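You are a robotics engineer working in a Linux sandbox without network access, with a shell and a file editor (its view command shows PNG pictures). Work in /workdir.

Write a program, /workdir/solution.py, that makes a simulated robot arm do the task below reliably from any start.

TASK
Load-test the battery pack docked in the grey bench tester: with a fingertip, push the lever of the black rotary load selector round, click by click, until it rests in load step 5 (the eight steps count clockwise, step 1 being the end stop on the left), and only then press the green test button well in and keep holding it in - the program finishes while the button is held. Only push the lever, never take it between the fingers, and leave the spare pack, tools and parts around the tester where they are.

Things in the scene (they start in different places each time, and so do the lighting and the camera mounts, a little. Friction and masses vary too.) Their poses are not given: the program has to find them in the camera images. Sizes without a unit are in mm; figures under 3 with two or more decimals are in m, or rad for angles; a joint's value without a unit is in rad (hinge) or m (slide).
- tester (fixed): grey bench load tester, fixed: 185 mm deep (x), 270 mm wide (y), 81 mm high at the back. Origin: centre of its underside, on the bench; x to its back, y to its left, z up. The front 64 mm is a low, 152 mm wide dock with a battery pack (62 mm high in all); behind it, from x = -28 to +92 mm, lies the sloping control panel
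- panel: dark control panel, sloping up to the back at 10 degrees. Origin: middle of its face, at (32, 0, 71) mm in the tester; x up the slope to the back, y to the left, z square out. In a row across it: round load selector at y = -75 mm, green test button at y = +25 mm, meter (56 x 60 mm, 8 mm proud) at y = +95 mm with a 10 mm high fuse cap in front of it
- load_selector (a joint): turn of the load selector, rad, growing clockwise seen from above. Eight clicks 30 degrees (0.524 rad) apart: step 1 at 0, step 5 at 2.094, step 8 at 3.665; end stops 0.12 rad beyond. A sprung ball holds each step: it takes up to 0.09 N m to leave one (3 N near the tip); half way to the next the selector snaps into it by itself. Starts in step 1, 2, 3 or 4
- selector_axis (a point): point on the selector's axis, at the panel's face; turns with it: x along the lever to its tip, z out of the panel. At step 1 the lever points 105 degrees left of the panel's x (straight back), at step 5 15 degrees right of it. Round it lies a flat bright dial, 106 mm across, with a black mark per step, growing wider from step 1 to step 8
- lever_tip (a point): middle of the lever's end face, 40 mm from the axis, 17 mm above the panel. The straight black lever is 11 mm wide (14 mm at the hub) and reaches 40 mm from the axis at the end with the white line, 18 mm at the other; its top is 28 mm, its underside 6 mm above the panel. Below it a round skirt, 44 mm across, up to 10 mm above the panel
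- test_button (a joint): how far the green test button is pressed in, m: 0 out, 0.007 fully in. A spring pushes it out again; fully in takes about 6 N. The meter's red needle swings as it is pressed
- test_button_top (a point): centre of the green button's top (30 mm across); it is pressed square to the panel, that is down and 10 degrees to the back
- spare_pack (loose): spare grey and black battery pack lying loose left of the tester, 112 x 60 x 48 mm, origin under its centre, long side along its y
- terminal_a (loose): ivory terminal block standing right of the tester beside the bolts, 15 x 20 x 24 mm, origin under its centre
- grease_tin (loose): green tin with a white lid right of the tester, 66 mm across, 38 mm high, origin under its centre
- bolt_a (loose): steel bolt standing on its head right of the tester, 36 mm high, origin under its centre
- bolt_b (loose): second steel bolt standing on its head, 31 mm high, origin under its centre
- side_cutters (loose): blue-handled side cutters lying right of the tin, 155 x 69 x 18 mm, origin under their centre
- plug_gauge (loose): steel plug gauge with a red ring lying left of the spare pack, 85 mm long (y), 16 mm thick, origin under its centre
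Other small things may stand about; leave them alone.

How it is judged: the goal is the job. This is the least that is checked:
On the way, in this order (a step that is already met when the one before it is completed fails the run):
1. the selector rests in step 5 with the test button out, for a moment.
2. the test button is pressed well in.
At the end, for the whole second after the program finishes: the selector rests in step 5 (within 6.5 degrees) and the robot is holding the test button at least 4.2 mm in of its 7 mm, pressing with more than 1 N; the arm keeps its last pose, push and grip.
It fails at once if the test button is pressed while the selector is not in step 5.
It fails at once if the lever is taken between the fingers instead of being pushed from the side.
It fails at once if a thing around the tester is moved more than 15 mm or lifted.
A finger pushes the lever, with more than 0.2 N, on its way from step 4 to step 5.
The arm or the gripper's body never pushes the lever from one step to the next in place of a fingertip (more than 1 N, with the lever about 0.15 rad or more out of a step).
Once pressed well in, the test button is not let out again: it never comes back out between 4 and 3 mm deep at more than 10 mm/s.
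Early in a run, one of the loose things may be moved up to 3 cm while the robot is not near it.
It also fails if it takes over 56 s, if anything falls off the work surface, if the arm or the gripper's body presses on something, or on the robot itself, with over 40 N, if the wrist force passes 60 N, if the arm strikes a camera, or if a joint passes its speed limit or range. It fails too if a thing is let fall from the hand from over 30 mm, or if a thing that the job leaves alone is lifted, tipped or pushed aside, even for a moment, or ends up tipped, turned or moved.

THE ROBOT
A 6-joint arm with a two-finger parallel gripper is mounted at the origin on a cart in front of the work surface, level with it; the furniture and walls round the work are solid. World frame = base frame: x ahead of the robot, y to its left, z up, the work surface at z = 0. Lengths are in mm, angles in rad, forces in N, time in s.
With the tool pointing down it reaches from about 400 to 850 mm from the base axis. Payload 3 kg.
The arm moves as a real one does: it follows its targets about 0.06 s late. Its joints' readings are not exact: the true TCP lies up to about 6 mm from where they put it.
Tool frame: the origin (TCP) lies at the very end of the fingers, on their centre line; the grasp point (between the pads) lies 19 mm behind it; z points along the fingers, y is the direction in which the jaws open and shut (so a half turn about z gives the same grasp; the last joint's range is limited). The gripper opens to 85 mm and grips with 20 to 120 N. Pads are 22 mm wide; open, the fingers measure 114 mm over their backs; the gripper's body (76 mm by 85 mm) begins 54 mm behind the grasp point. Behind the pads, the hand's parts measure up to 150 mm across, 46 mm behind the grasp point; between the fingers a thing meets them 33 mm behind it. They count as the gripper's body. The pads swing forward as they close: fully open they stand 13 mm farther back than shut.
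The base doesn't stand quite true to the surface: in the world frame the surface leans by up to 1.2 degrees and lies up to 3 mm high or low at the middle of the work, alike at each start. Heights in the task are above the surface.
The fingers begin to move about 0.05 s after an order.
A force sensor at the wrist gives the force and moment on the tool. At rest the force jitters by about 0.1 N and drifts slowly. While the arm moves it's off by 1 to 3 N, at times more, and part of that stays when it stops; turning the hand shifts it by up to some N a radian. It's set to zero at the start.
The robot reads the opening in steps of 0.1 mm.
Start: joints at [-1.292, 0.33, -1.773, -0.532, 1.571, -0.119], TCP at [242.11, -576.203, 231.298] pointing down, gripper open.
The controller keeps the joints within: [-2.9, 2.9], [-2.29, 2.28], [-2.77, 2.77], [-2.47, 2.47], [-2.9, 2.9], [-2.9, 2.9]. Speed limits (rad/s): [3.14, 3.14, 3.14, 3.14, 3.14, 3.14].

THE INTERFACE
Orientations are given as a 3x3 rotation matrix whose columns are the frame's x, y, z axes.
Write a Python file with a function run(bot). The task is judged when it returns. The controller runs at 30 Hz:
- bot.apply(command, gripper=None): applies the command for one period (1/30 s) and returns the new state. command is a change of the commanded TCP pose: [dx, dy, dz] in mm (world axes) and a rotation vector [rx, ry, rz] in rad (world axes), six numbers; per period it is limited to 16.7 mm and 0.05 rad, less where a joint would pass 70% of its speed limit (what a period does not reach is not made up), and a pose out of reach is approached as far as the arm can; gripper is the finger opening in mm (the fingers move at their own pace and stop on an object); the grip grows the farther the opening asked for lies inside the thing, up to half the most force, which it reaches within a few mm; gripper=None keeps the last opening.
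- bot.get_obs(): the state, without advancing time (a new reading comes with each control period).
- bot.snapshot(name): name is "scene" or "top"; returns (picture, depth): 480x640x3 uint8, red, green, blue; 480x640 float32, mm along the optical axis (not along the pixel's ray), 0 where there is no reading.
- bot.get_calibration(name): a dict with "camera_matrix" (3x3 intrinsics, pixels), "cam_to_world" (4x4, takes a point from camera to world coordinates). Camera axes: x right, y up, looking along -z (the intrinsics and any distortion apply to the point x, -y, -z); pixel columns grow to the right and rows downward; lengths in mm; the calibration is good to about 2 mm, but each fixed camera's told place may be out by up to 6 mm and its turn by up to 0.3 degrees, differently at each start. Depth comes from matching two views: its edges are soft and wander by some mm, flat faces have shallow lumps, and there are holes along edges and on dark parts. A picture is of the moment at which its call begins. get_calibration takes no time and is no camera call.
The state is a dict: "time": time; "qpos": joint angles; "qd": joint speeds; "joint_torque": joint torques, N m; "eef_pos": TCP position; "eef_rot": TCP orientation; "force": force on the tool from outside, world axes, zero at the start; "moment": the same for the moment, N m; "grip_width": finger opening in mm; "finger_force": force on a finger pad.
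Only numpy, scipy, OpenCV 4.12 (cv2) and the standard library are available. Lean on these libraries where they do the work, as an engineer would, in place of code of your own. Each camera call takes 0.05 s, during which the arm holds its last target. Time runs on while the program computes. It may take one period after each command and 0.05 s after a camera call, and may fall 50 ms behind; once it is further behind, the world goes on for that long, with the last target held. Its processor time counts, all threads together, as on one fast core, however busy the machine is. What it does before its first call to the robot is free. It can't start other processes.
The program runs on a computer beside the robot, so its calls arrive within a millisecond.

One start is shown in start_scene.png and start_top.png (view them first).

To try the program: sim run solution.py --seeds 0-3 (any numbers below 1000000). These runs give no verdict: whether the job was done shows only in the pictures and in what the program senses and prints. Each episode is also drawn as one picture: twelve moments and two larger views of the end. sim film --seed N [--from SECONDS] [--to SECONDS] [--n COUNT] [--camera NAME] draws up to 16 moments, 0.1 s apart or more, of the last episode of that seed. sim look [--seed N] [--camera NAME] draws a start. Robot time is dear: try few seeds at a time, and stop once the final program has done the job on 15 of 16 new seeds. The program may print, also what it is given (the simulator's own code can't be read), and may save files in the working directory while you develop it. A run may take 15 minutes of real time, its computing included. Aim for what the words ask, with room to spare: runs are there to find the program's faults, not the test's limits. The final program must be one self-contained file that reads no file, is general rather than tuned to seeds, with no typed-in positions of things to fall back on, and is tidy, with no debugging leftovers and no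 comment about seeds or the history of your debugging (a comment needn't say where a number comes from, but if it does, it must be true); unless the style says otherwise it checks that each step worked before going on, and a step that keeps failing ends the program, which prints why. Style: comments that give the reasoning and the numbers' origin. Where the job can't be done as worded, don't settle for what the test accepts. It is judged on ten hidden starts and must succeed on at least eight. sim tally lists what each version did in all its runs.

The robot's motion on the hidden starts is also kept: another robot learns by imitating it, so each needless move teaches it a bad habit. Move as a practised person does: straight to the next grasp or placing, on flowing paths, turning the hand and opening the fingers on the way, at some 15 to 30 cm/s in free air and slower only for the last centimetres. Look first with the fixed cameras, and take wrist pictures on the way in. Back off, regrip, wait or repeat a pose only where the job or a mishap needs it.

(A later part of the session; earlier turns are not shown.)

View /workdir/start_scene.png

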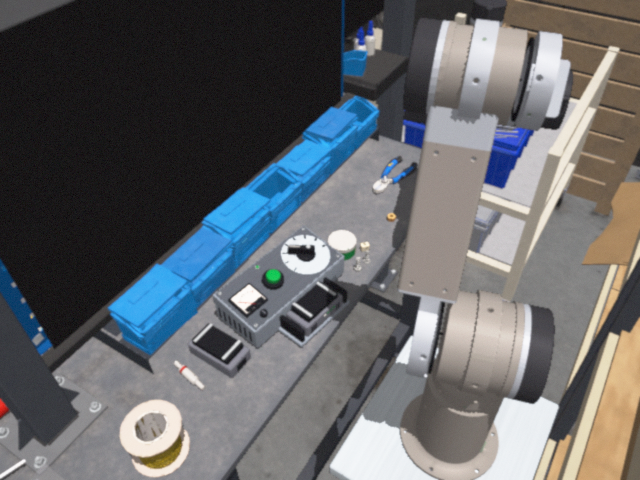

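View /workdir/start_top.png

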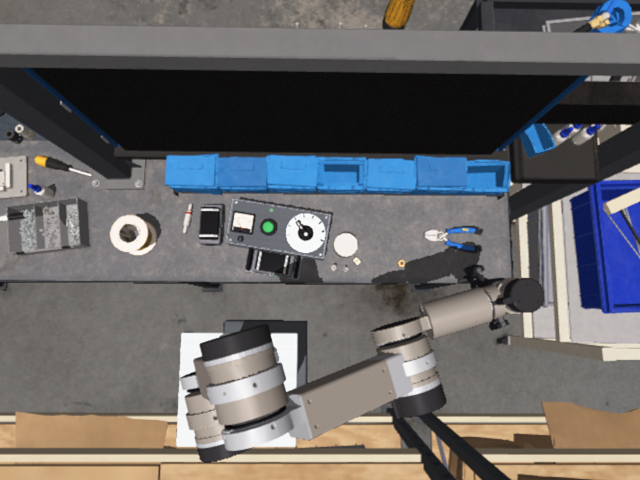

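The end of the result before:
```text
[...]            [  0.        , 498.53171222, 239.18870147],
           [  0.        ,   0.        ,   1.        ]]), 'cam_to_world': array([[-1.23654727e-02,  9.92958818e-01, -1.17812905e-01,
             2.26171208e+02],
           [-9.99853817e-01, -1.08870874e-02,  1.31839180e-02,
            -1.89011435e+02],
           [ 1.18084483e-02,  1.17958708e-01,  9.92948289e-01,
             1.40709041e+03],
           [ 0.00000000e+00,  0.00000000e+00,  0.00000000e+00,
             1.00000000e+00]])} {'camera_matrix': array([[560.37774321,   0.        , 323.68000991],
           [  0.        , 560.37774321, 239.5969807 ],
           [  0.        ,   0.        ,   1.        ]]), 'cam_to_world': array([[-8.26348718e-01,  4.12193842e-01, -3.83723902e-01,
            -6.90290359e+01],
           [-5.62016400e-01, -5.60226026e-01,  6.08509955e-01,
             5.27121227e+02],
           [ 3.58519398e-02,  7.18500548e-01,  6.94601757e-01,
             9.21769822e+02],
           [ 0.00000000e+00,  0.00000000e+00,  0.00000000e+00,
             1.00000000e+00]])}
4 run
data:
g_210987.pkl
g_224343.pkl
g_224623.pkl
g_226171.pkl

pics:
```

```bash
cd /workdir; cat > view.py <<'E'
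import numpy as np,cv2,pickle,glob
def cloud(dep,cal):
    K=cal['camera_matrix'];T=cal['cam_to_world']
    v,u=np.mgrid[:480,:640]
    p=np.stack([(u-K[0,2])/K[0,0]*dep,-(v-K[1,2])/K[1,1]*dep,-dep],-1)
    return p@T[:3,:3].T+T[:3,3]
rows=[]
for f in ['224623','224343','210987','226171']:
    d=pickle.load(open(f'data/g_{f}.pkl','rb'))
    r=[]
    for n,(x0,y0,w,h) in (('top',(200,170,160,120)),('scene',(180,200,200,150))):
        im,dep=d[n][0]
        P=cloud(dep,d[n+'_cal'])
        z=cv2.applyColorMap(np.clip(P[...,2]*2.2+10,0,255).astype(np.uint8),cv2.COLORMAP_TURBO);z[dep==0]=0
        r+= [cv2.resize(im[y0:y0+h,x0:x0+w,::-1],(480,360),interpolation=cv2.INTER_CUBIC),cv2.resize(z[y0:y0+h,x0:x0+w],(480,360),interpolation=cv2.INTER_NEAREST)]
        a,b=d[n][0][1],d[n][1][1];m=(a>0)&(b>0)
        print(n,np.median(abs(a-b)[m]),np.std(d[n][0][0].astype(float)-d[n][1][0]))
    rows.append(np.hstack(r))
cv2.imwrite('v.png',np.vstack(rows))
E
python3 view.py
```

View /workdir/v.png

```text
top 3.9156494 1.3464531880141155
scene 2.7983398 3.4270231757528093
top 3.795166 1.4294922470963725
scene 2.7191162 3.578876822597607
top 4.0039062 1.4028329312148777
scene 2.7945862 3.79311504752761
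top 4.0461426 1.3717058975228673
scene 2.758789 3.5562162141644094
```

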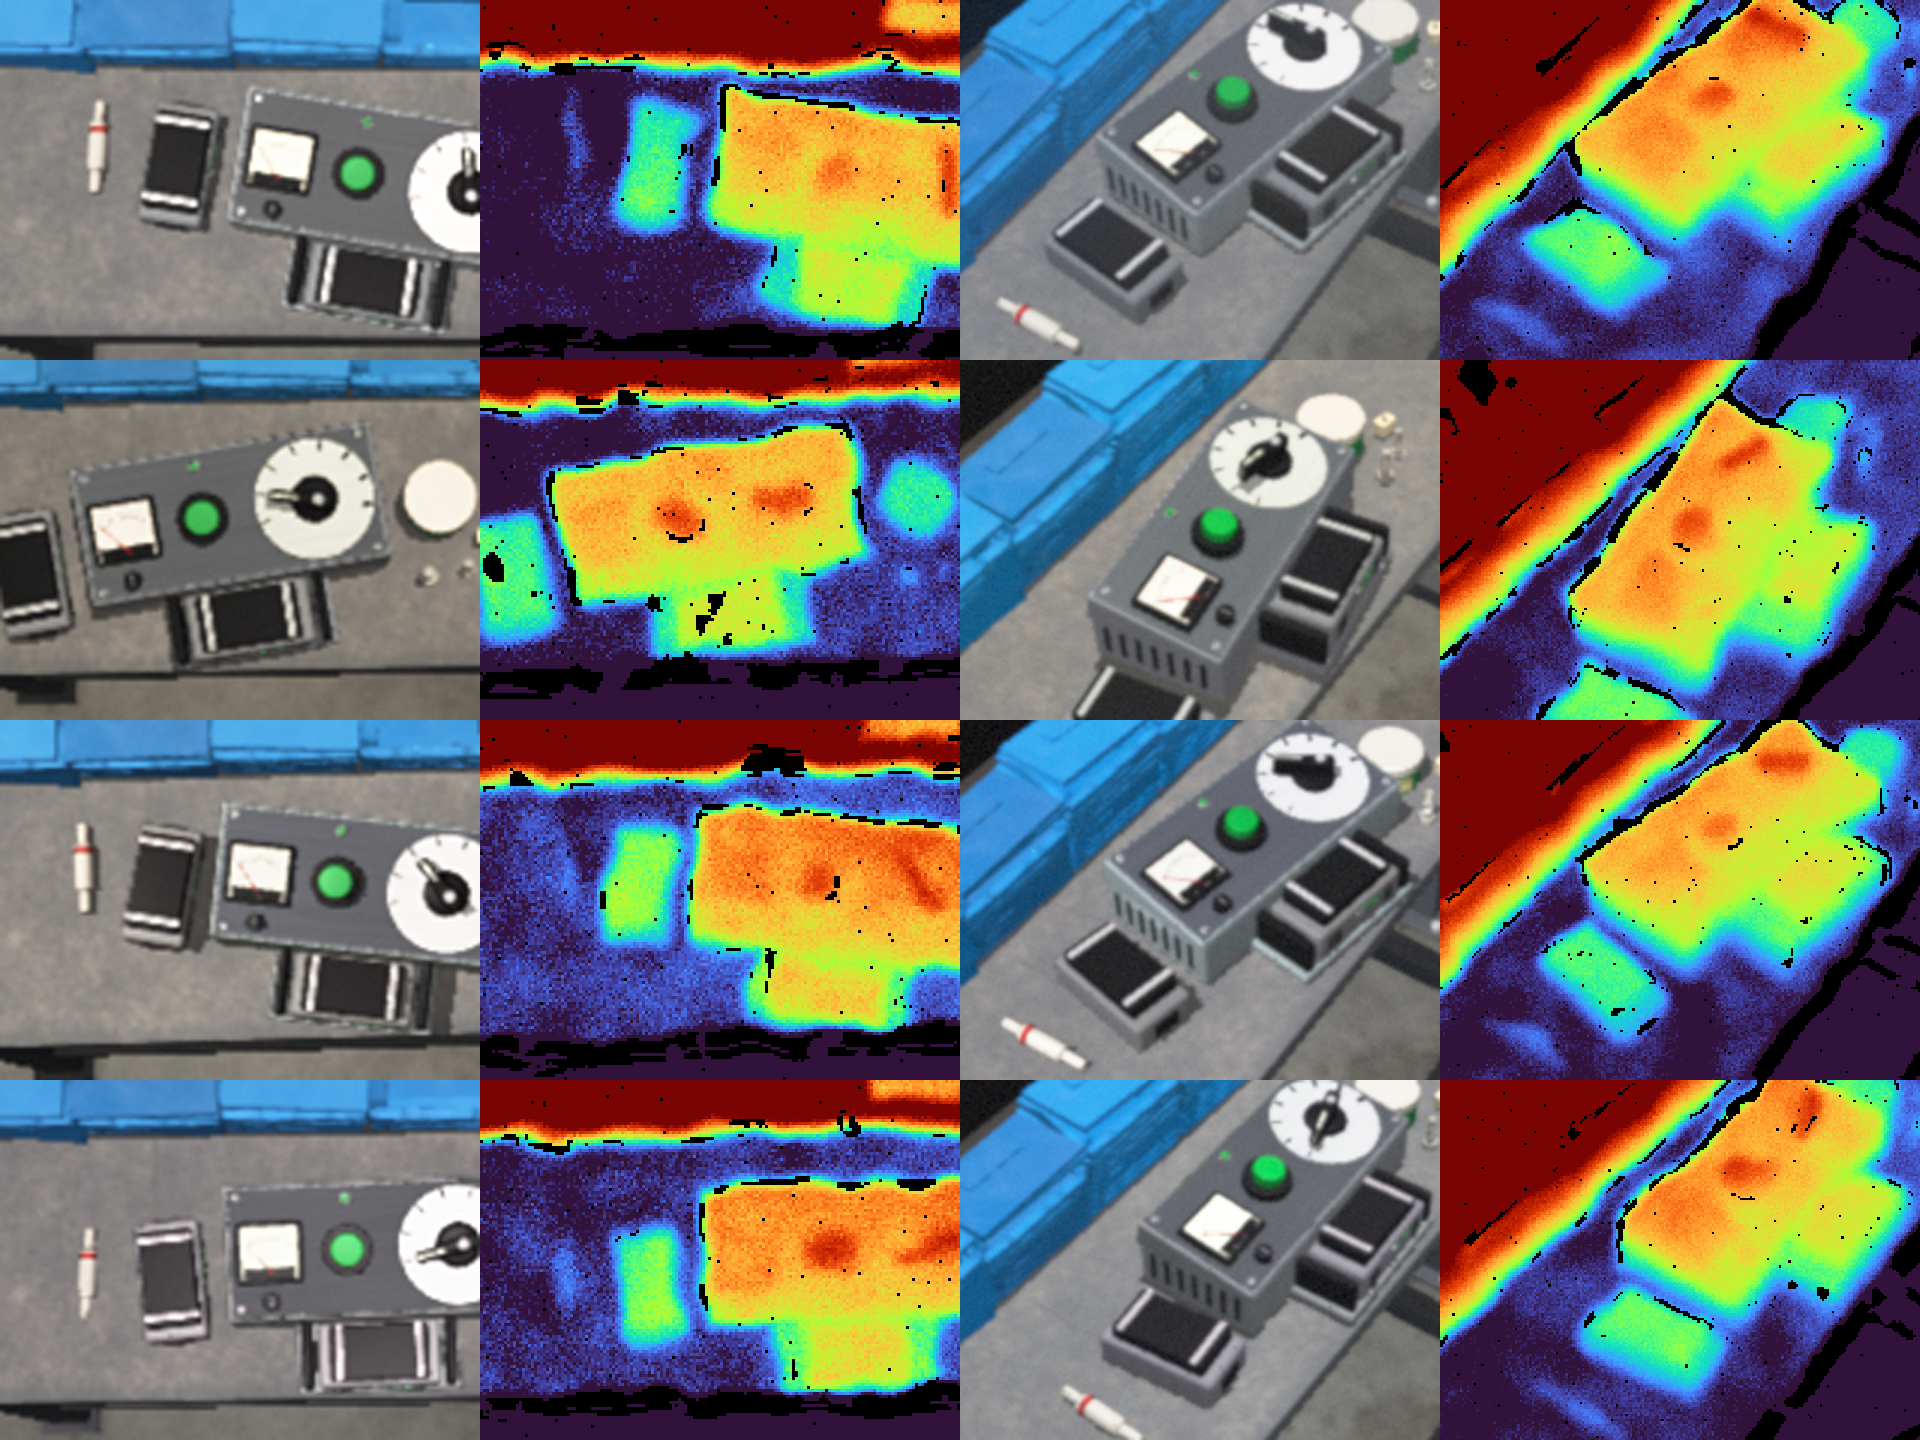

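```bash
cd /workdir; cat > p1.py <<'E'
import numpy as np,cv2,pickle,glob
np.set_printoptions(precision=1,suppress=True,linewidth=200)
def cloud(dep,cal):
    K=cal['camera_matrix'];T=cal['cam_to_world']
    v,u=np.mgrid[:480,:640]
    p=np.stack([(u-K[0,2])/K[0,0]*dep,-(v-K[1,2])/K[1,1]*dep,-dep],-1)
    return p@T[:3,:3].T+T[:3,3]
rows=[]
for f in ['224623','224343','210987','226171']:
    d=pickle.load(open(f'data/g_{f}.pkl','rb'))
    r=[]
    for n in ('top','scene'):
        im,dep=d[n][0];P=cloud(dep,d[n+'_cal'])
        hsv=cv2.cvtColor(im,cv2.COLOR_RGB2HSV)
        g=cv2.inRange(hsv,(50,110,70),(85,255,255))&((P[...,2]>65)&(P[...,2]<125)).astype(np.uint8)
        k,l,s,c=cv2.connectedComponentsWithStats(g);i=1+np.argmax(s[1:,4])
        b=np.median(P[l==i],0)
        w=((im.min(2)>170)&(np.linalg.norm(P-b,axis=2)<170)&(P[...,2]>52)).astype(np.uint8)
        k,l,s,c=cv2.connectedComponentsWithStats(w);j=1+np.argmax(s[1:,4])
        out=[]
        for im2,dep2 in d[n]:
            P2=cloud(dep2,d[n+'_cal']);out.append(P2[(l==j)&(dep2>0)].mean(0))
        m=(abs(P[...,2])<15)&(np.linalg.norm(P-b,axis=2)<450)
        Q=P[m]-[b[0],b[1],0];A=np.c_[Q[:,:2],np.ones(len(Q))];co=np.linalg.lstsq(A,Q[:,2],rcond=None)[0]
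        print(f,n,b,out,'bench',co*[57.3,57.3,1],np.median(im[l==j],0))
        if n=='top':
            print([ (x,int(np.percentile(P[...,2][(abs(P[...,0]-x)<10)&(abs(P[...,1]+100)<200)&(dep>0)],95))) for x in range(380,720,20)])
        x,y=c[j].astype(int)
        r.append(cv2.resize(im[y-32:y+40,x-55:x+35,::-1],None,fx=5.3,fy=5.3,interpolation=cv2.INTER_CUBIC))
    rows.append(np.vstack(r))
cv2.imwrite('v.png',np.hstack(rows))
H=np.full((500,800),-100.)
for n in ('top','scene'):
    P=cloud(d[n][0][1],d[n+'_cal'])[d[n][0][1]>0]
    i=((1000-P[:,0])/5).astype(int);j=((600-P[:,1])/5).astype(int);m=(i>=0)&(i<250)&(j>=0)&(j<330)
    np.maximum.at(H,(i[m],j[m]),P[m,2])
cv2.imwrite('h.png',cv2.resize(cv2.applyColorMap(np.clip(H[:250,:330]/2+10,0,255).astype(np.uint8),cv2.COLORMAP_TURBO),None,fx=3,fy=3,interpolation=0))
E
python3 p1.py
```

View /workdir/v.png

View /workdir/h.png

```text
224623 top [ 434.3 -188.6   82.2] [array([ 418.9, -287.8,   70.2]), array([ 418.9, -287.8,   70.1]), array([ 418.8, -287.8,   70.3])] bench [-0.2 -0.9 -1.7] [254. 252. 251.]
[(380, 64), (400, 73), (420, 82), (440, 85), (460, 80), (480, 79), (500, 74), (520, 74), (540, 150), (560, 156), (580, 155), (600, 702), (620, 702), (640, 699), (660, 681), (680, 643), (700, 617)]
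224623 scene [ 421.6 -188.5   86.4] [array([ 402.3, -281.9,   74.7]), array([ 401.7, -281.2,   75.1]), array([ 402.3, -281.8,   74.7])] bench [-0.6 -0.7  2.2] [243. 242. 243.]
224343 top [415.3 -70.5  87.9] [array([ 433.1, -169.3,   69.8]), array([ 433.2, -169.3,   70.2]), array([ 433.1, -169.2,   69.3])] bench [-0.4 -0.6 -1.5] [236. 234. 223.]
[(380, 71), (400, 77), (420, 89), (440, 86), (460, 78), (480, 76), (500, 58), (520, 137), (540, 156), (560, 156), (580, 698), (600, 701), (620, 700), (640, 694), (660, 665), (680, 631), (700, 595)]
224343 scene [421.7 -72.   85.7] [array([ 437. , -168.8,   72.9]), array([ 438.3, -170.5,   70.8]), array([ 437.2, -169.1,   72.5])] bench [-0.5 -0.6 -0.1] [238. 239. 230.]
210987 top [ 429.6 -180.9   88.5] [array([ 416.3, -281.4,   79.6]), array([ 416.3, -281.4,   79.7]), array([ 416.2, -281.4,   79.6])] bench [ 0.1 -0.7  5. ] [248. 247. 244.]
[(380, 73), (400, 80), (420, 91), (440, 91), (460, 90), (480, 86), (500, 75), (520, 20), (540, 158), (560, 165), (580, 166), (600, 708), (620, 707), (640, 704), (660, 683), (680, 648), (700, 615)]
210987 scene [ 422.6 -176.4   80.6] [array([ 405.8, -271.3,   69.9]), array([ 406.2, -271.7,   69.3]), array([ 405.5, -270.7,   70.5])] bench [-0.2 -0.8 -0.4] [239. 239. 241.]
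226171 top [ 416.6 -191.3   96. ] [array([ 423.4, -292.8,   78.1]), array([ 423.2, -292.8,   79.1]), array([ 423.3, -292.7,   77.9])] bench [-0.1 -1.   3.1] [252. 251. 251.]
[(380, 75), (400, 87), (420, 97), (440, 86), (460, 85), (480, 79), (500, 23), (520, 126), (540, 157), (560, 160), (580, 699), (600, 706), (620, 704), (640, 703), (660, 672), (680, 639), (700, 602)]
226171 scene [ 421.7 -187.8   87.8] [array([ 425.8, -285.8,   74.6]), array([ 425.8, -285.3,   74.5]), array([ 424.9, -284.3,   76.1])] bench [-0.3 -1.1  1.7] [238. 239. 241.]
```

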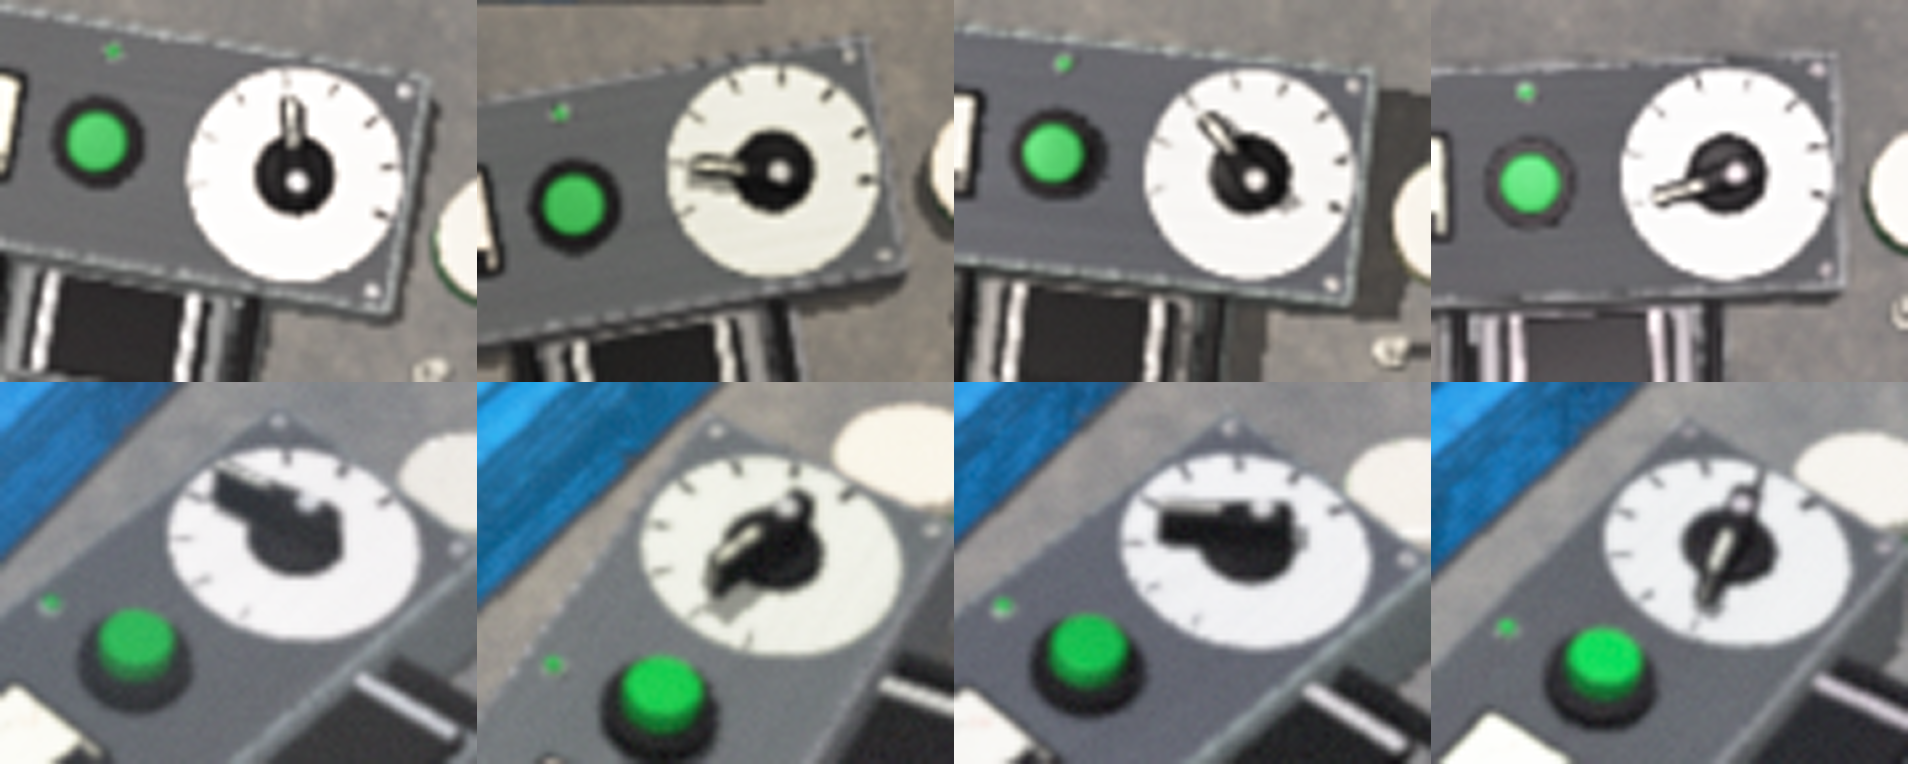

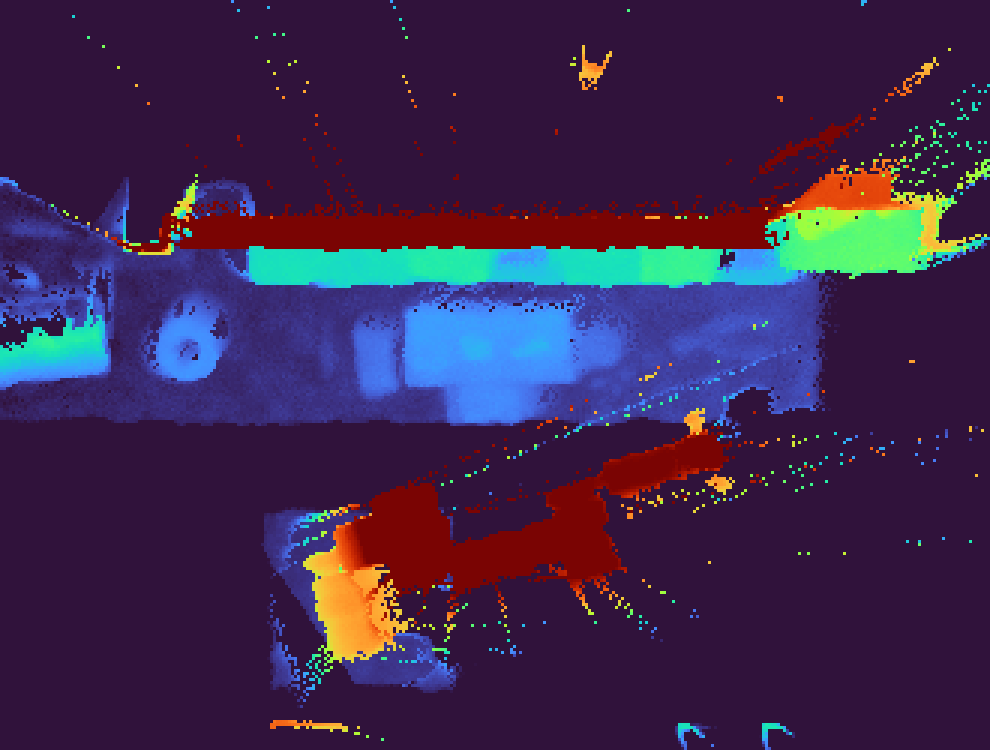

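```bash
cd /workdir; ls . data; cat > perc.py <<'E'
import cv2
import numpy as np
from scipy import ndimage
from scipy.optimize import least_squares
from scipy.spatial.transform import Rotation
SLOPE=np.radians(10)
class View:
    def __init__(s,im,dep,cal):
        s.picture,s.depth=im,dep;s.K=cal['camera_matrix'];T=cal['cam_to_world']
        s.R=T[:3,:3]*[1,-1,-1];s.eye=T[:3,3]
    def project(s,p):
        q=(p-s.eye)@s.R@s.K.T
        return q[...,:2]/q[...,2:]
    def rays(s,uv):
        return np.c_[uv,np.ones(len(uv))]@np.linalg.inv(s.K).T@s.R.T
    def points(s,mask):
        v,u=np.nonzero(mask&(s.depth>0))
        return s.eye+s.rays(np.c_[u,v])*s.depth[v,u,None]
def axes(yaw): return Rotation.from_euler('ZY',[yaw,-SLOPE]).as_matrix()
def blobs(view,mask,lo):
    n,l,st,c=cv2.connectedComponentsWithStats(mask.astype(np.uint8),connectivity=4)
    for i in range(1,n):
        if lo<st[i,4]<5000:
            p=view.points(l==i)
            if len(p)>lo/2: yield l==i,p
def rough(view):
    hsv=cv2.cvtColor(view.picture,cv2.COLOR_RGB2HSV)
    for m,p in blobs(view,cv2.inRange(hsv,(50,110,70),(85,255,255)),40):
        b=np.median(p,0)
        if not 65<b[2]<120: continue
        for m2,p2 in blobs(view,view.picture.min(2)>170,500):
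            p2=p2[p2[:,2]>52]
            if len(p2)<300: continue
            c=p2.mean(0)
            if abs(np.linalg.norm(c-b)-100)<15:
                return c,np.arctan2(c[0]-b[0],b[1]-c[1])
E
cat perc.py > hover.py; cat >> hover.py <<'E'
import pickle
def run(bot):
    log=[]
    def snap(tag):
        o=bot.get_obs();e={'tag':tag,'obs':o}
        for n in ('scene','top'): e[n]=(*bot.snapshot(n),bot.get_calibration(n))
        log.append(e);print(tag,np.round(o['qpos'],2),np.round(o['eef_pos'],1),np.round(o['force'],2),o['grip_width']);return e
    e=snap('start')
    r=[rough(View(*e[n])) for n in ('scene','top')]
    c=(r[0][0]+r[1][0])/2;A=axes(r[1][1]);print(r)
    o=bot.get_obs();S=[o['eef_pos'].copy(),Rotation.from_matrix(o['eef_rot'])];tr=[]
    def go(p,az,T):
        az=np.radians(az);y=A@[np.cos(az),np.sin(az),0];z=-A[:,2]
        R=Rotation.from_matrix(np.c_[np.cross(y,z),y,z]);p=c+A@p
        dp=p-S[0];dr=(R*S[1].inv()).as_rotvec();t=np.linspace(0,1,int(T*30)+1);s=t*t*(3-2*t)
        for k,ss in zip(np.diff(s),s[1:]): tr.append((S[0]+ss*dp,bot.apply(np.r_[dp*k,dr*k],0)))
        S[:]=p,R
        for _ in range(8): tr.append((p,bot.apply(np.zeros(6))))
    for a,az,h,T in ((140,320,55,2.6),(110,300,42,.8),(80,280,42,.8),(50,260,42,.8),(15,240,42,.8)):
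        go([33*np.cos(np.radians(a)),33*np.sin(np.radians(a)),h],az,T);snap(a)
    go([15,55,42],240,.8);snap('mid')
    go([0,100,42],240,.8);snap('button')
    pickle.dump((log,tr),open('data/h_%d.pkl'%int(abs(e['top'][2]['cam_to_world'][0][3])*1000),'wb'))
E
sim run hover.py --seeds 0-1; ls pics
cat > v2.py <<'E'
from perc import *
import pickle
rows=[]
for f in ['224623','224343']:
    log,tr=pickle.load(open(f'data/h_{f}.pkl','rb'))
    for n in ('scene','top'):
        v=View(*log[0][n]);c,_=rough(v);x,y=v.project(c).astype(int);r=[]
        for e in log[1:]:
            im=cv2.resize(e[n][0][y-75:y+45,x-60:x+30,::-1],None,fx=3,fy=3,interpolation=cv2.INTER_CUBIC)
            u=(v.project(e['obs']['eef_pos'])-[x-60,y-75]+.5)*3
            cv2.circle(im,tuple(u.astype(int)),2,(0,0,255),-1);r.append(im)
        rows.append(np.hstack(r))
cv2.imwrite('v.png',np.vstack(rows))
E
python3 v2.py
```

View /workdir/v.png

```text
.:
data
grab.py
h.png
p1.py
pics
start_scene.png
start_top.png
v.png
view.py

data:
g_210987.pkl
g_224343.pkl
g_224623.pkl
g_226171.pkl
seed 0: ran (11.37 s)
  peaks (forces smoothed over 0.04 s; joint_speed as a share of its limit): {'wrist_N': 0.92, 'joint_speed': 0.26}
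  printed:
    start [-1.29  0.33 -1.77 -0.53  1.57 -0.12] [ 241.9 -576.   230.7] [0. 0. 0.] 85.37400000000001
    [(array([ 402.2061929 , -281.88129776,   75.29606062]), np.float64(-0.2014666399579722)), (array([ 419.14025764, -286.86955762,   70.68986093]), np.float64(-0.15150839308136263))]
    140 [-0.81  0.31 -2.58 -1.46  1.68 -1.53] [ 380.  -258.6  123.6] [-6.92 -6.72 -0.88] 0.0
    110 [-0.77  0.38 -2.56 -1.51  1.68 -1.14] [ 396.8 -249.9  112.2] [-6.87 -5.16 -1.07] 0.0
    80 [-0.75  0.39 -2.51 -1.47  1.67 -0.76] [ 414.5 -252.4  116.5] [-6.02 -2.81 -1.08] 0.0
    50 [-0.74  0.39 -2.45 -1.43  1.67 -0.41] [ 428.1 -261.6  118.7] [-4.75 -1.1  -0.8 ] 0.0
    15 [-0.76  0.41 -2.4  -1.38  1.67 -0.08] [ 436.4 -279.   120.4] [-2.81  0.01 -0.62] 0.0
    mid [-0.69  0.38 -2.51 -1.47  1.66 -0.01] [ 426.6 -231.2  117.5] [-2.78 -0.19 -0.53] 0.0
    button [-0.62  0.37 -2.6  -1.56  1.65  0.06] [ 418.7 -184.4  114.9] [-2.93 -0.46 -0.63] 0.0
seed 1: ran (11.43 s, 0.07 s of it while the program computed)
  peaks (forces smoothed over 0.04 s; joint_speed as a share of its limit): {'wrist_N': 0.85, 'joint_speed': 0.29}
  printed:
    start [-1.29  0.33 -1.77 -0.53  1.57 -0.12] [ 241.9 -576.   230.7] [0. 0. 0.] 85.37400000000001
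    [(array([ 438.37518655, -170.9491013 ,   70.80606   ]), np.float64(0.17484173159049718)), (array([ 433.09094142, -169.78420283,   70.06300568]), np.float64(0.17045291478880234))]
    140 [-0.61  0.27 -2.68 -1.5   1.69 -1.65] [ 398.4 -155.7  121. ] [-2.04  7.13  0.27] 0.0
    110 [-0.57  0.35 -2.66 -1.57  1.69 -1.26] [ 411.7 -142.   109.7] [-0.52  6.67  0.36] 0.0
    80 [-0.54  0.35 -2.62 -1.53  1.68 -0.87] [ 429.1 -138.9  113.9] [0.31 5.38 0.74] 0.0
    50 [-0.53  0.35 -2.56 -1.48  1.68 -0.51] [ 445.  -143.3  116. ] [0.65 4.37 0.56] 0.0
    15 [-0.54  0.37 -2.5  -1.43  1.68 -0.18] [ 458.5 -157.2  117.9] [0.85 2.9  0.6 ] 0.0
    mid [-0.48  0.35 -2.62 -1.54  1.68 -0.12] [ 434.  -115.   114.9] [0.97 2.74 0.57] 0.0
    button [-0.41  0.34 -2.73 -1.65  1.67 -0.05] [412.2 -73.3 113.6] [0.81 2.71 0.41] 0.0
seed 0 drawn, picture: /workdir/pics/film_6_0.png
seed 1 drawn, picture: /workdir/pics/film_6_1.png
2 run
film_6_0.png
film_6_1.png
```

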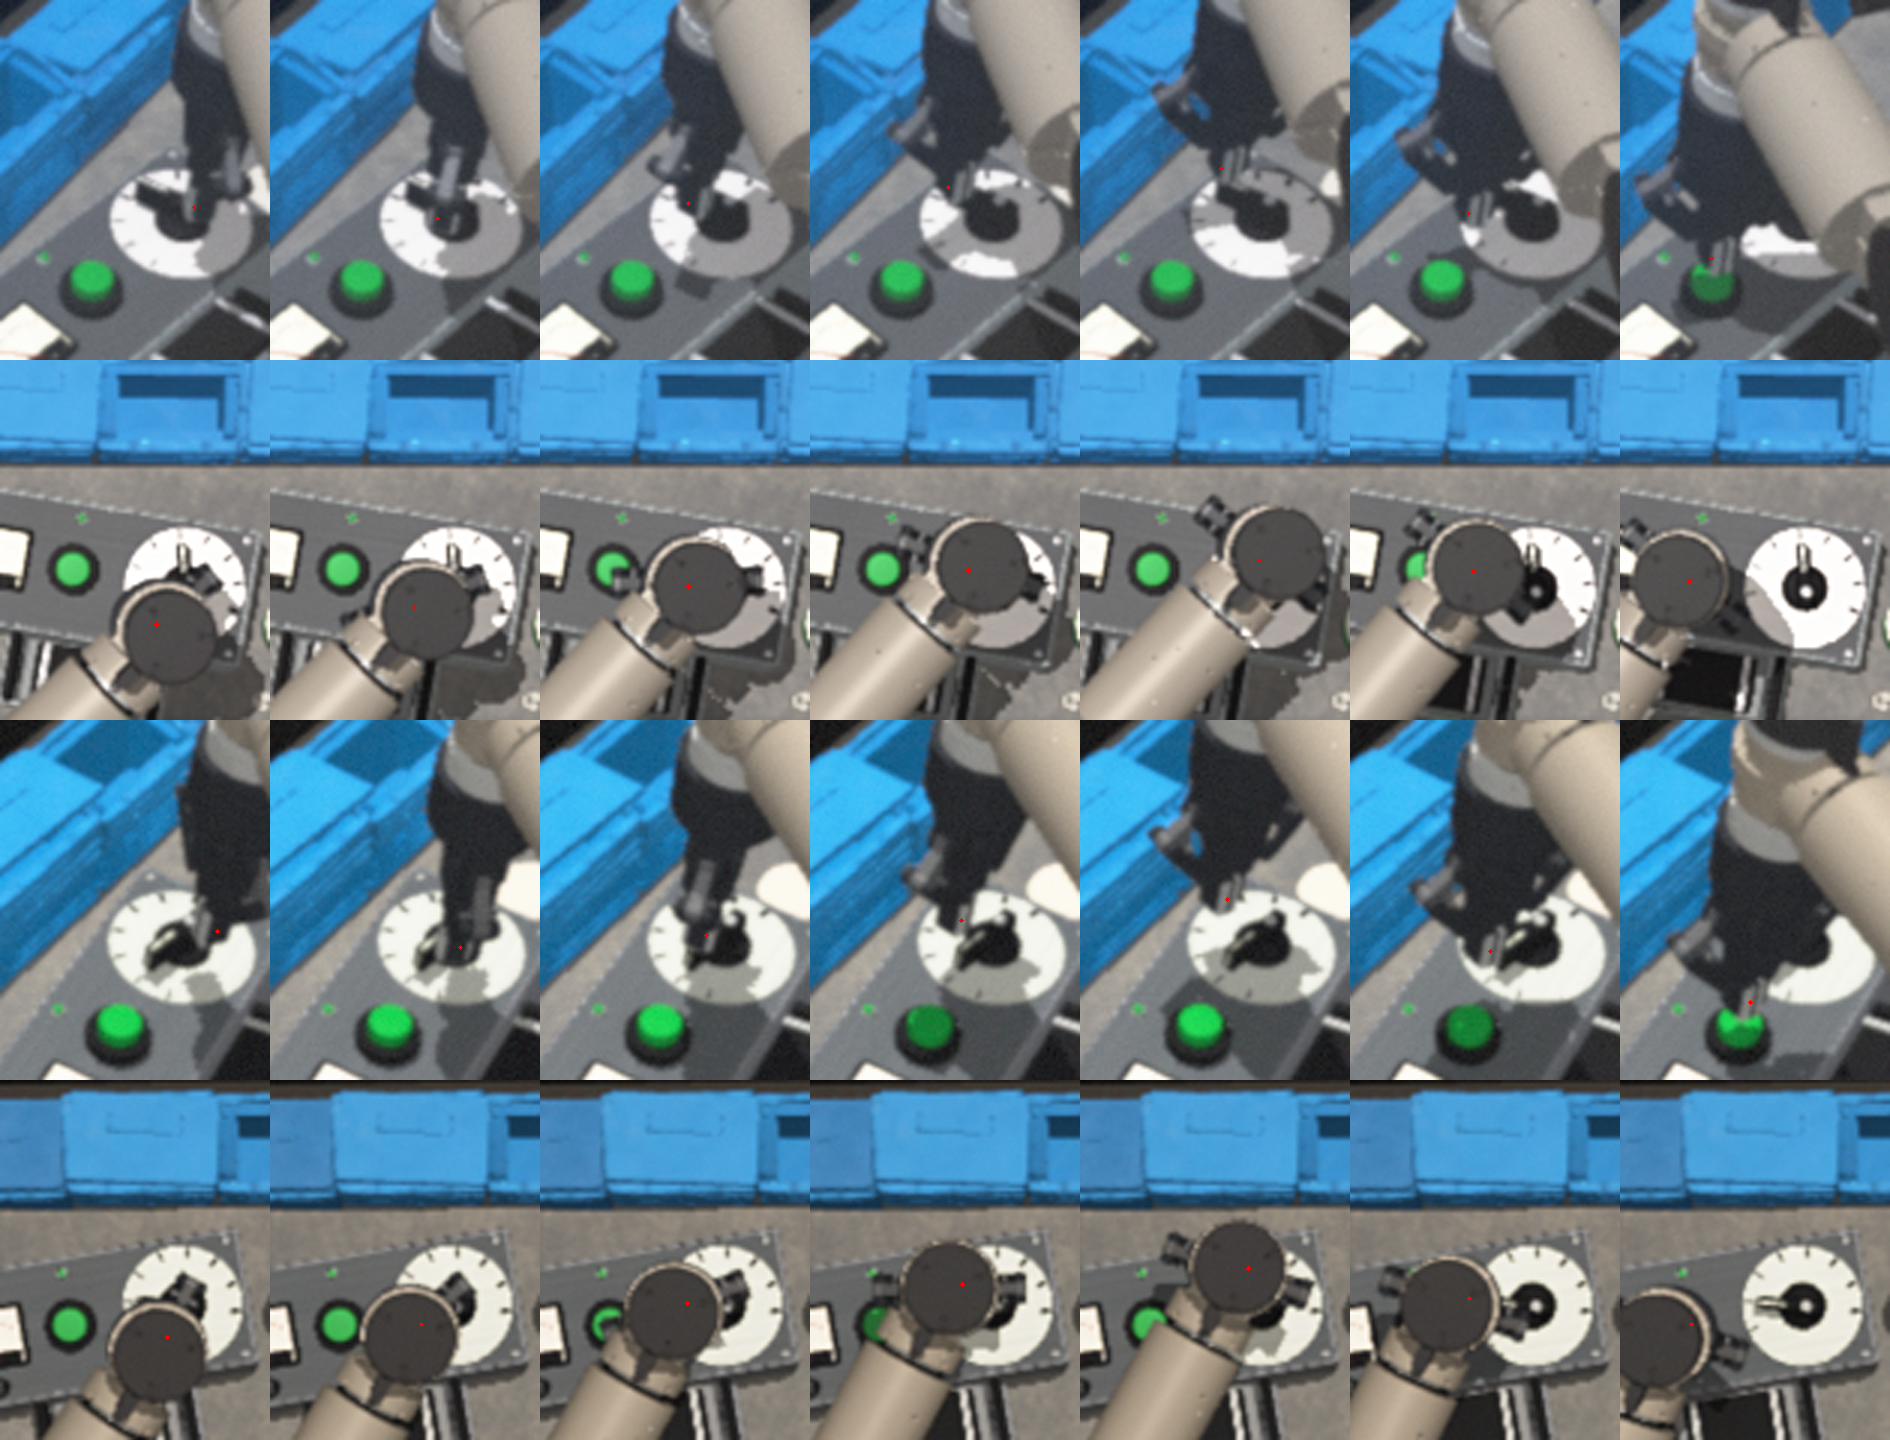

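View /workdir/pics/film_6_1.png

```bash
cd /workdir; cat > v3.py <<'E'
from perc import *
import pickle
np.set_printoptions(precision=1,suppress=True,linewidth=200)
rows=[]
for f in ['224623','224343']:
    log,tr=pickle.load(open(f'data/h_{f}.pkl','rb'))
    r=[];r2=[]
    for e in log:
        v=View(*e['top']);o=e['obs'];z=o['eef_rot'][:,2]
        P=(v.points(v.depth>0)-o['eef_pos'])@o['eef_rot']
        m=(np.hypot(P[:,0],P[:,1])<18)&(P[:,2]<-150);L=-np.median(P[m,2]);print(f,e['tag'],L,m.sum(),P[m,2].std())
        x,y=v.project(o['eef_pos']-L*z).astype(int)
        r.append(cv2.resize(v.picture[y-26:y+26,x-26:x+26,::-1],None,fx=7,fy=7,interpolation=cv2.INTER_CUBIC))
        d=v.depth[y-26:y+26,x-26:x+26];c=cv2.applyColorMap(np.clip((np.median(d[22:30,22:30])-d)*6+170,0,255).astype(np.uint8),cv2.COLORMAP_TURBO);c[d==0]=0
        r2.append(cv2.resize(c,None,fx=7,fy=7,interpolation=0))
    k=[0,1,3,5,7]
    rows+=[np.hstack([r[i] for i in k]),np.hstack([r2[i] for i in k])]
cv2.imwrite('v.png',np.vstack(rows))
for p,o in tr[40:125:3]: print(round(o['time'],2),p,o['eef_pos']-p,o['force'])
E
python3 v3.py
```

View /workdir/v.png

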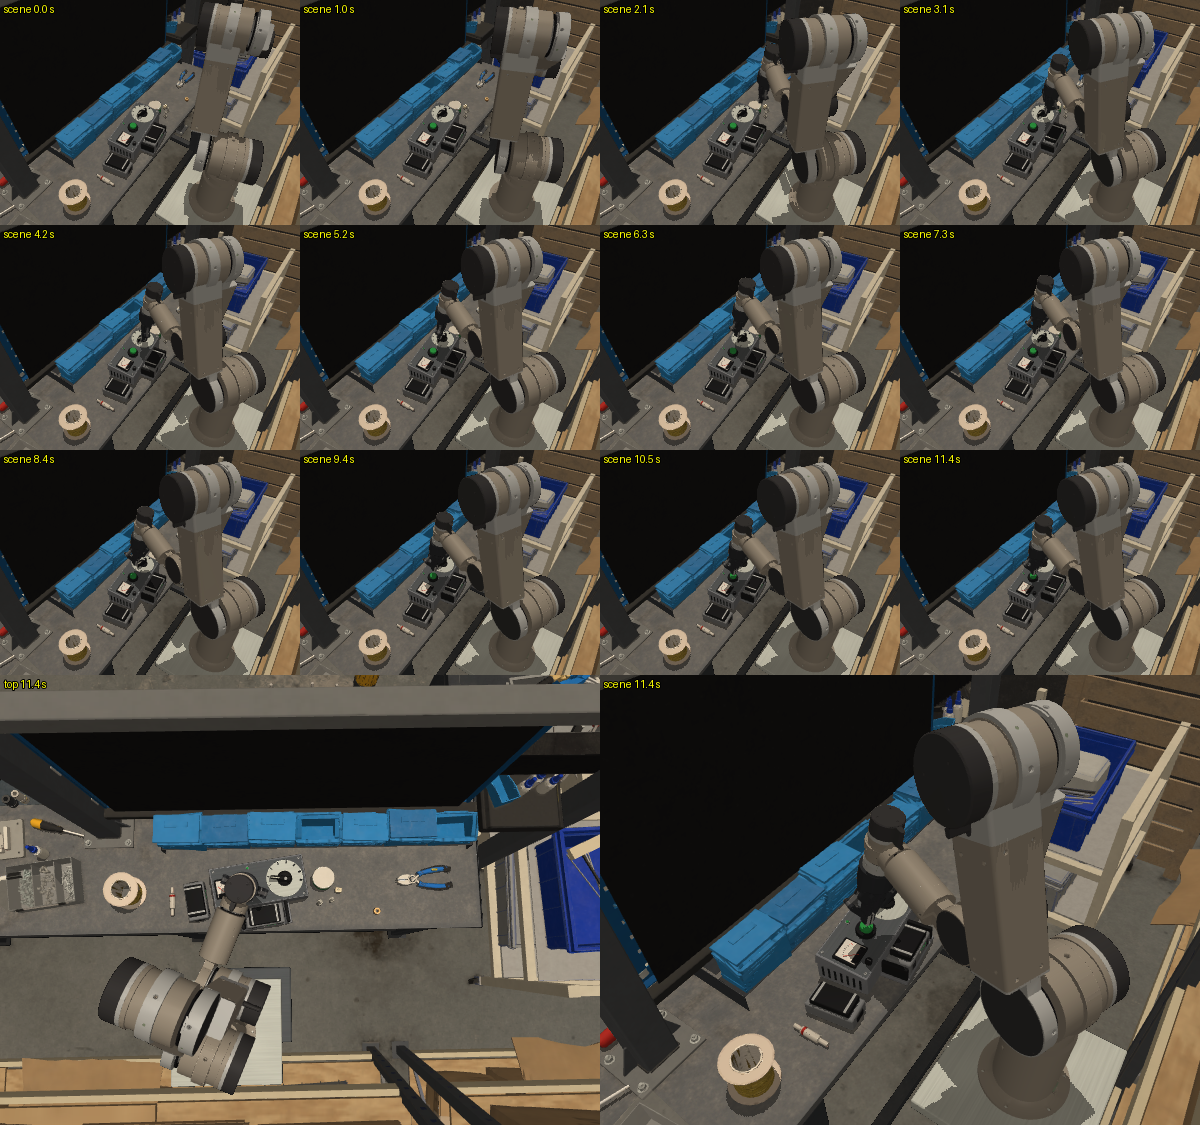

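```text
224623 start 287.3179159152399 311 2.4391902821605456
224623 140 284.78380325513655 247 2.9400168041975765
224623 110 285.9028873798579 249 2.051950918573876
224623 80 286.3367931164386 249 1.9779822285167161
224623 50 287.81785386617014 252 2.027038687490766
224623 15 286.5600171332716 253 1.9159983604369404
224623 mid 287.22871435270974 252 2.188435262686333
224623 button 287.40776827132606 253 2.3485893653036487
224343 start 284.9278840904832 299 2.1337143669837837
224343 140 288.2412897462 260 3.074666908478721
224343 110 288.2611611986608 248 4.318289959861709
224343 80 286.3295671035517 252 3.6073637305160005
224343 50 286.10136140975436 251 3.365859701932332
224343 15 285.8926935926506 245 6.540784311689675
224343 mid 287.7396281213325 257 7.012451312487793
224343 button 287.25598404845243 264 3.1837049366580197
1.47 [ 326.1 -349.5  171.2] [ -6.7 -16.2   4. ] [ 1.9  5.6 -1.2]
1.57 [ 335.  -325.4  164.9] [ -6.6 -16.1   4. ] [ 0.7  5.7 -0.2]
1.67 [ 343.8 -301.8  158.7] [ -6.3 -15.9   4.3] [-1.3  7.2 -0. ]
1.77 [ 352.2 -279.   152.7] [ -5.6 -16.    6.7] [-0.9  6.5  1.2]
1.87 [ 360.3 -257.3  147. ] [ -5.  -15.6   7.3] [-0.1  6.5  4.3]
1.97 [ 367.9 -236.8  141.6] [ -4.6 -14.9   7.2] [-0.2  8.1  1. ]
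2.07 [ 374.9 -218.   136.7] [ -4.1 -14.    6.9] [-0.5  7.3  0.3]
2.17 [ 381.2 -201.2  132.3] [ -3.5 -12.8   6.5] [ 0.5  7.8 -0.7]
2.27 [ 386.6 -186.5  128.4] [ -2.9 -11.5   6.1] [0.4 7.2 1.1]
2.37 [ 391.1 -174.3  125.2] [ -2.2 -10.    5.7] [-0.4  7.8  0.9]
2.47 [ 394.6 -164.9  122.7] [-1.5 -8.3  5.2] [-1.3  6.6  0.3]
2.57 [ 397.  -158.5  121.1] [-0.8 -5.8  4. ] [-1.4  7.8 -0.6]
2.67 [ 398.1 -155.5  120.3] [-0.1 -2.9  2.5] [-1.6  7.5  1.1]
2.77 [ 398.2 -155.3  120.2] [ 0.3 -0.9  1.4] [-2.   7.3  0.3]
2.87 [ 398.2 -155.3  120.2] [ 0.3 -0.6  1. ] [-1.9  7.3  0.2]
2.97 [ 398.2 -155.3  120.2] [ 0.2 -0.4  0.8] [-2.   7.1  0.3]
3.17 [ 398.8 -154.8  119.8] [-0.3 -0.6  0.9] [-2.   7.   0.5]
3.27 [ 400.4 -153.4  118.6] [-1.3 -0.7  1. ] [-1.6  7.1 -0.1]
3.37 [ 402.7 -151.4  116.9] [-2.5 -0.2  0.6] [-2.3  6.7 -0.2]
3.47 [ 405.3 -149.1  115. ] [-3.8  0.6 -0.2] [-1.4  6.9  0.7]
3.57 [ 407.9 -146.8  113.1] [-4.8  1.6 -1. ] [-2.1  6.8 -1. ]
3.67 [ 410.1 -144.9  111.5] [-4.4  2.  -1. ] [-1.4  6.9 -0.3]
3.77 [ 411.7 -143.5  110.3] [-3.9  2.5 -1.3] [-0.4  7.1 -0. ]
3.87 [ 412.3 -142.9  109.8] [-3.1  3.  -1.7] [-1.   6.7 -0.2]
3.97 [ 412.3 -142.9  109.8] [-1.7  2.5 -1.1] [-0.7  6.7 -0.2]
4.07 [ 412.3 -142.9  109.8] [-1.   1.4 -0.4] [-0.5  6.9  0.6]
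4.27 [ 412.4 -142.9  109.9] [-0.3  0.4  0.2] [-0.5  6.5  0.4]
4.37 [ 413.5 -142.6  110.1] [-0.7 -0.2  0.5] [-0.3  6.3  1.2]
4.47 [ 415.7 -142.   110.4] [-0.5 -0.8  1.5] [-0.4  6.5  0.2]
```

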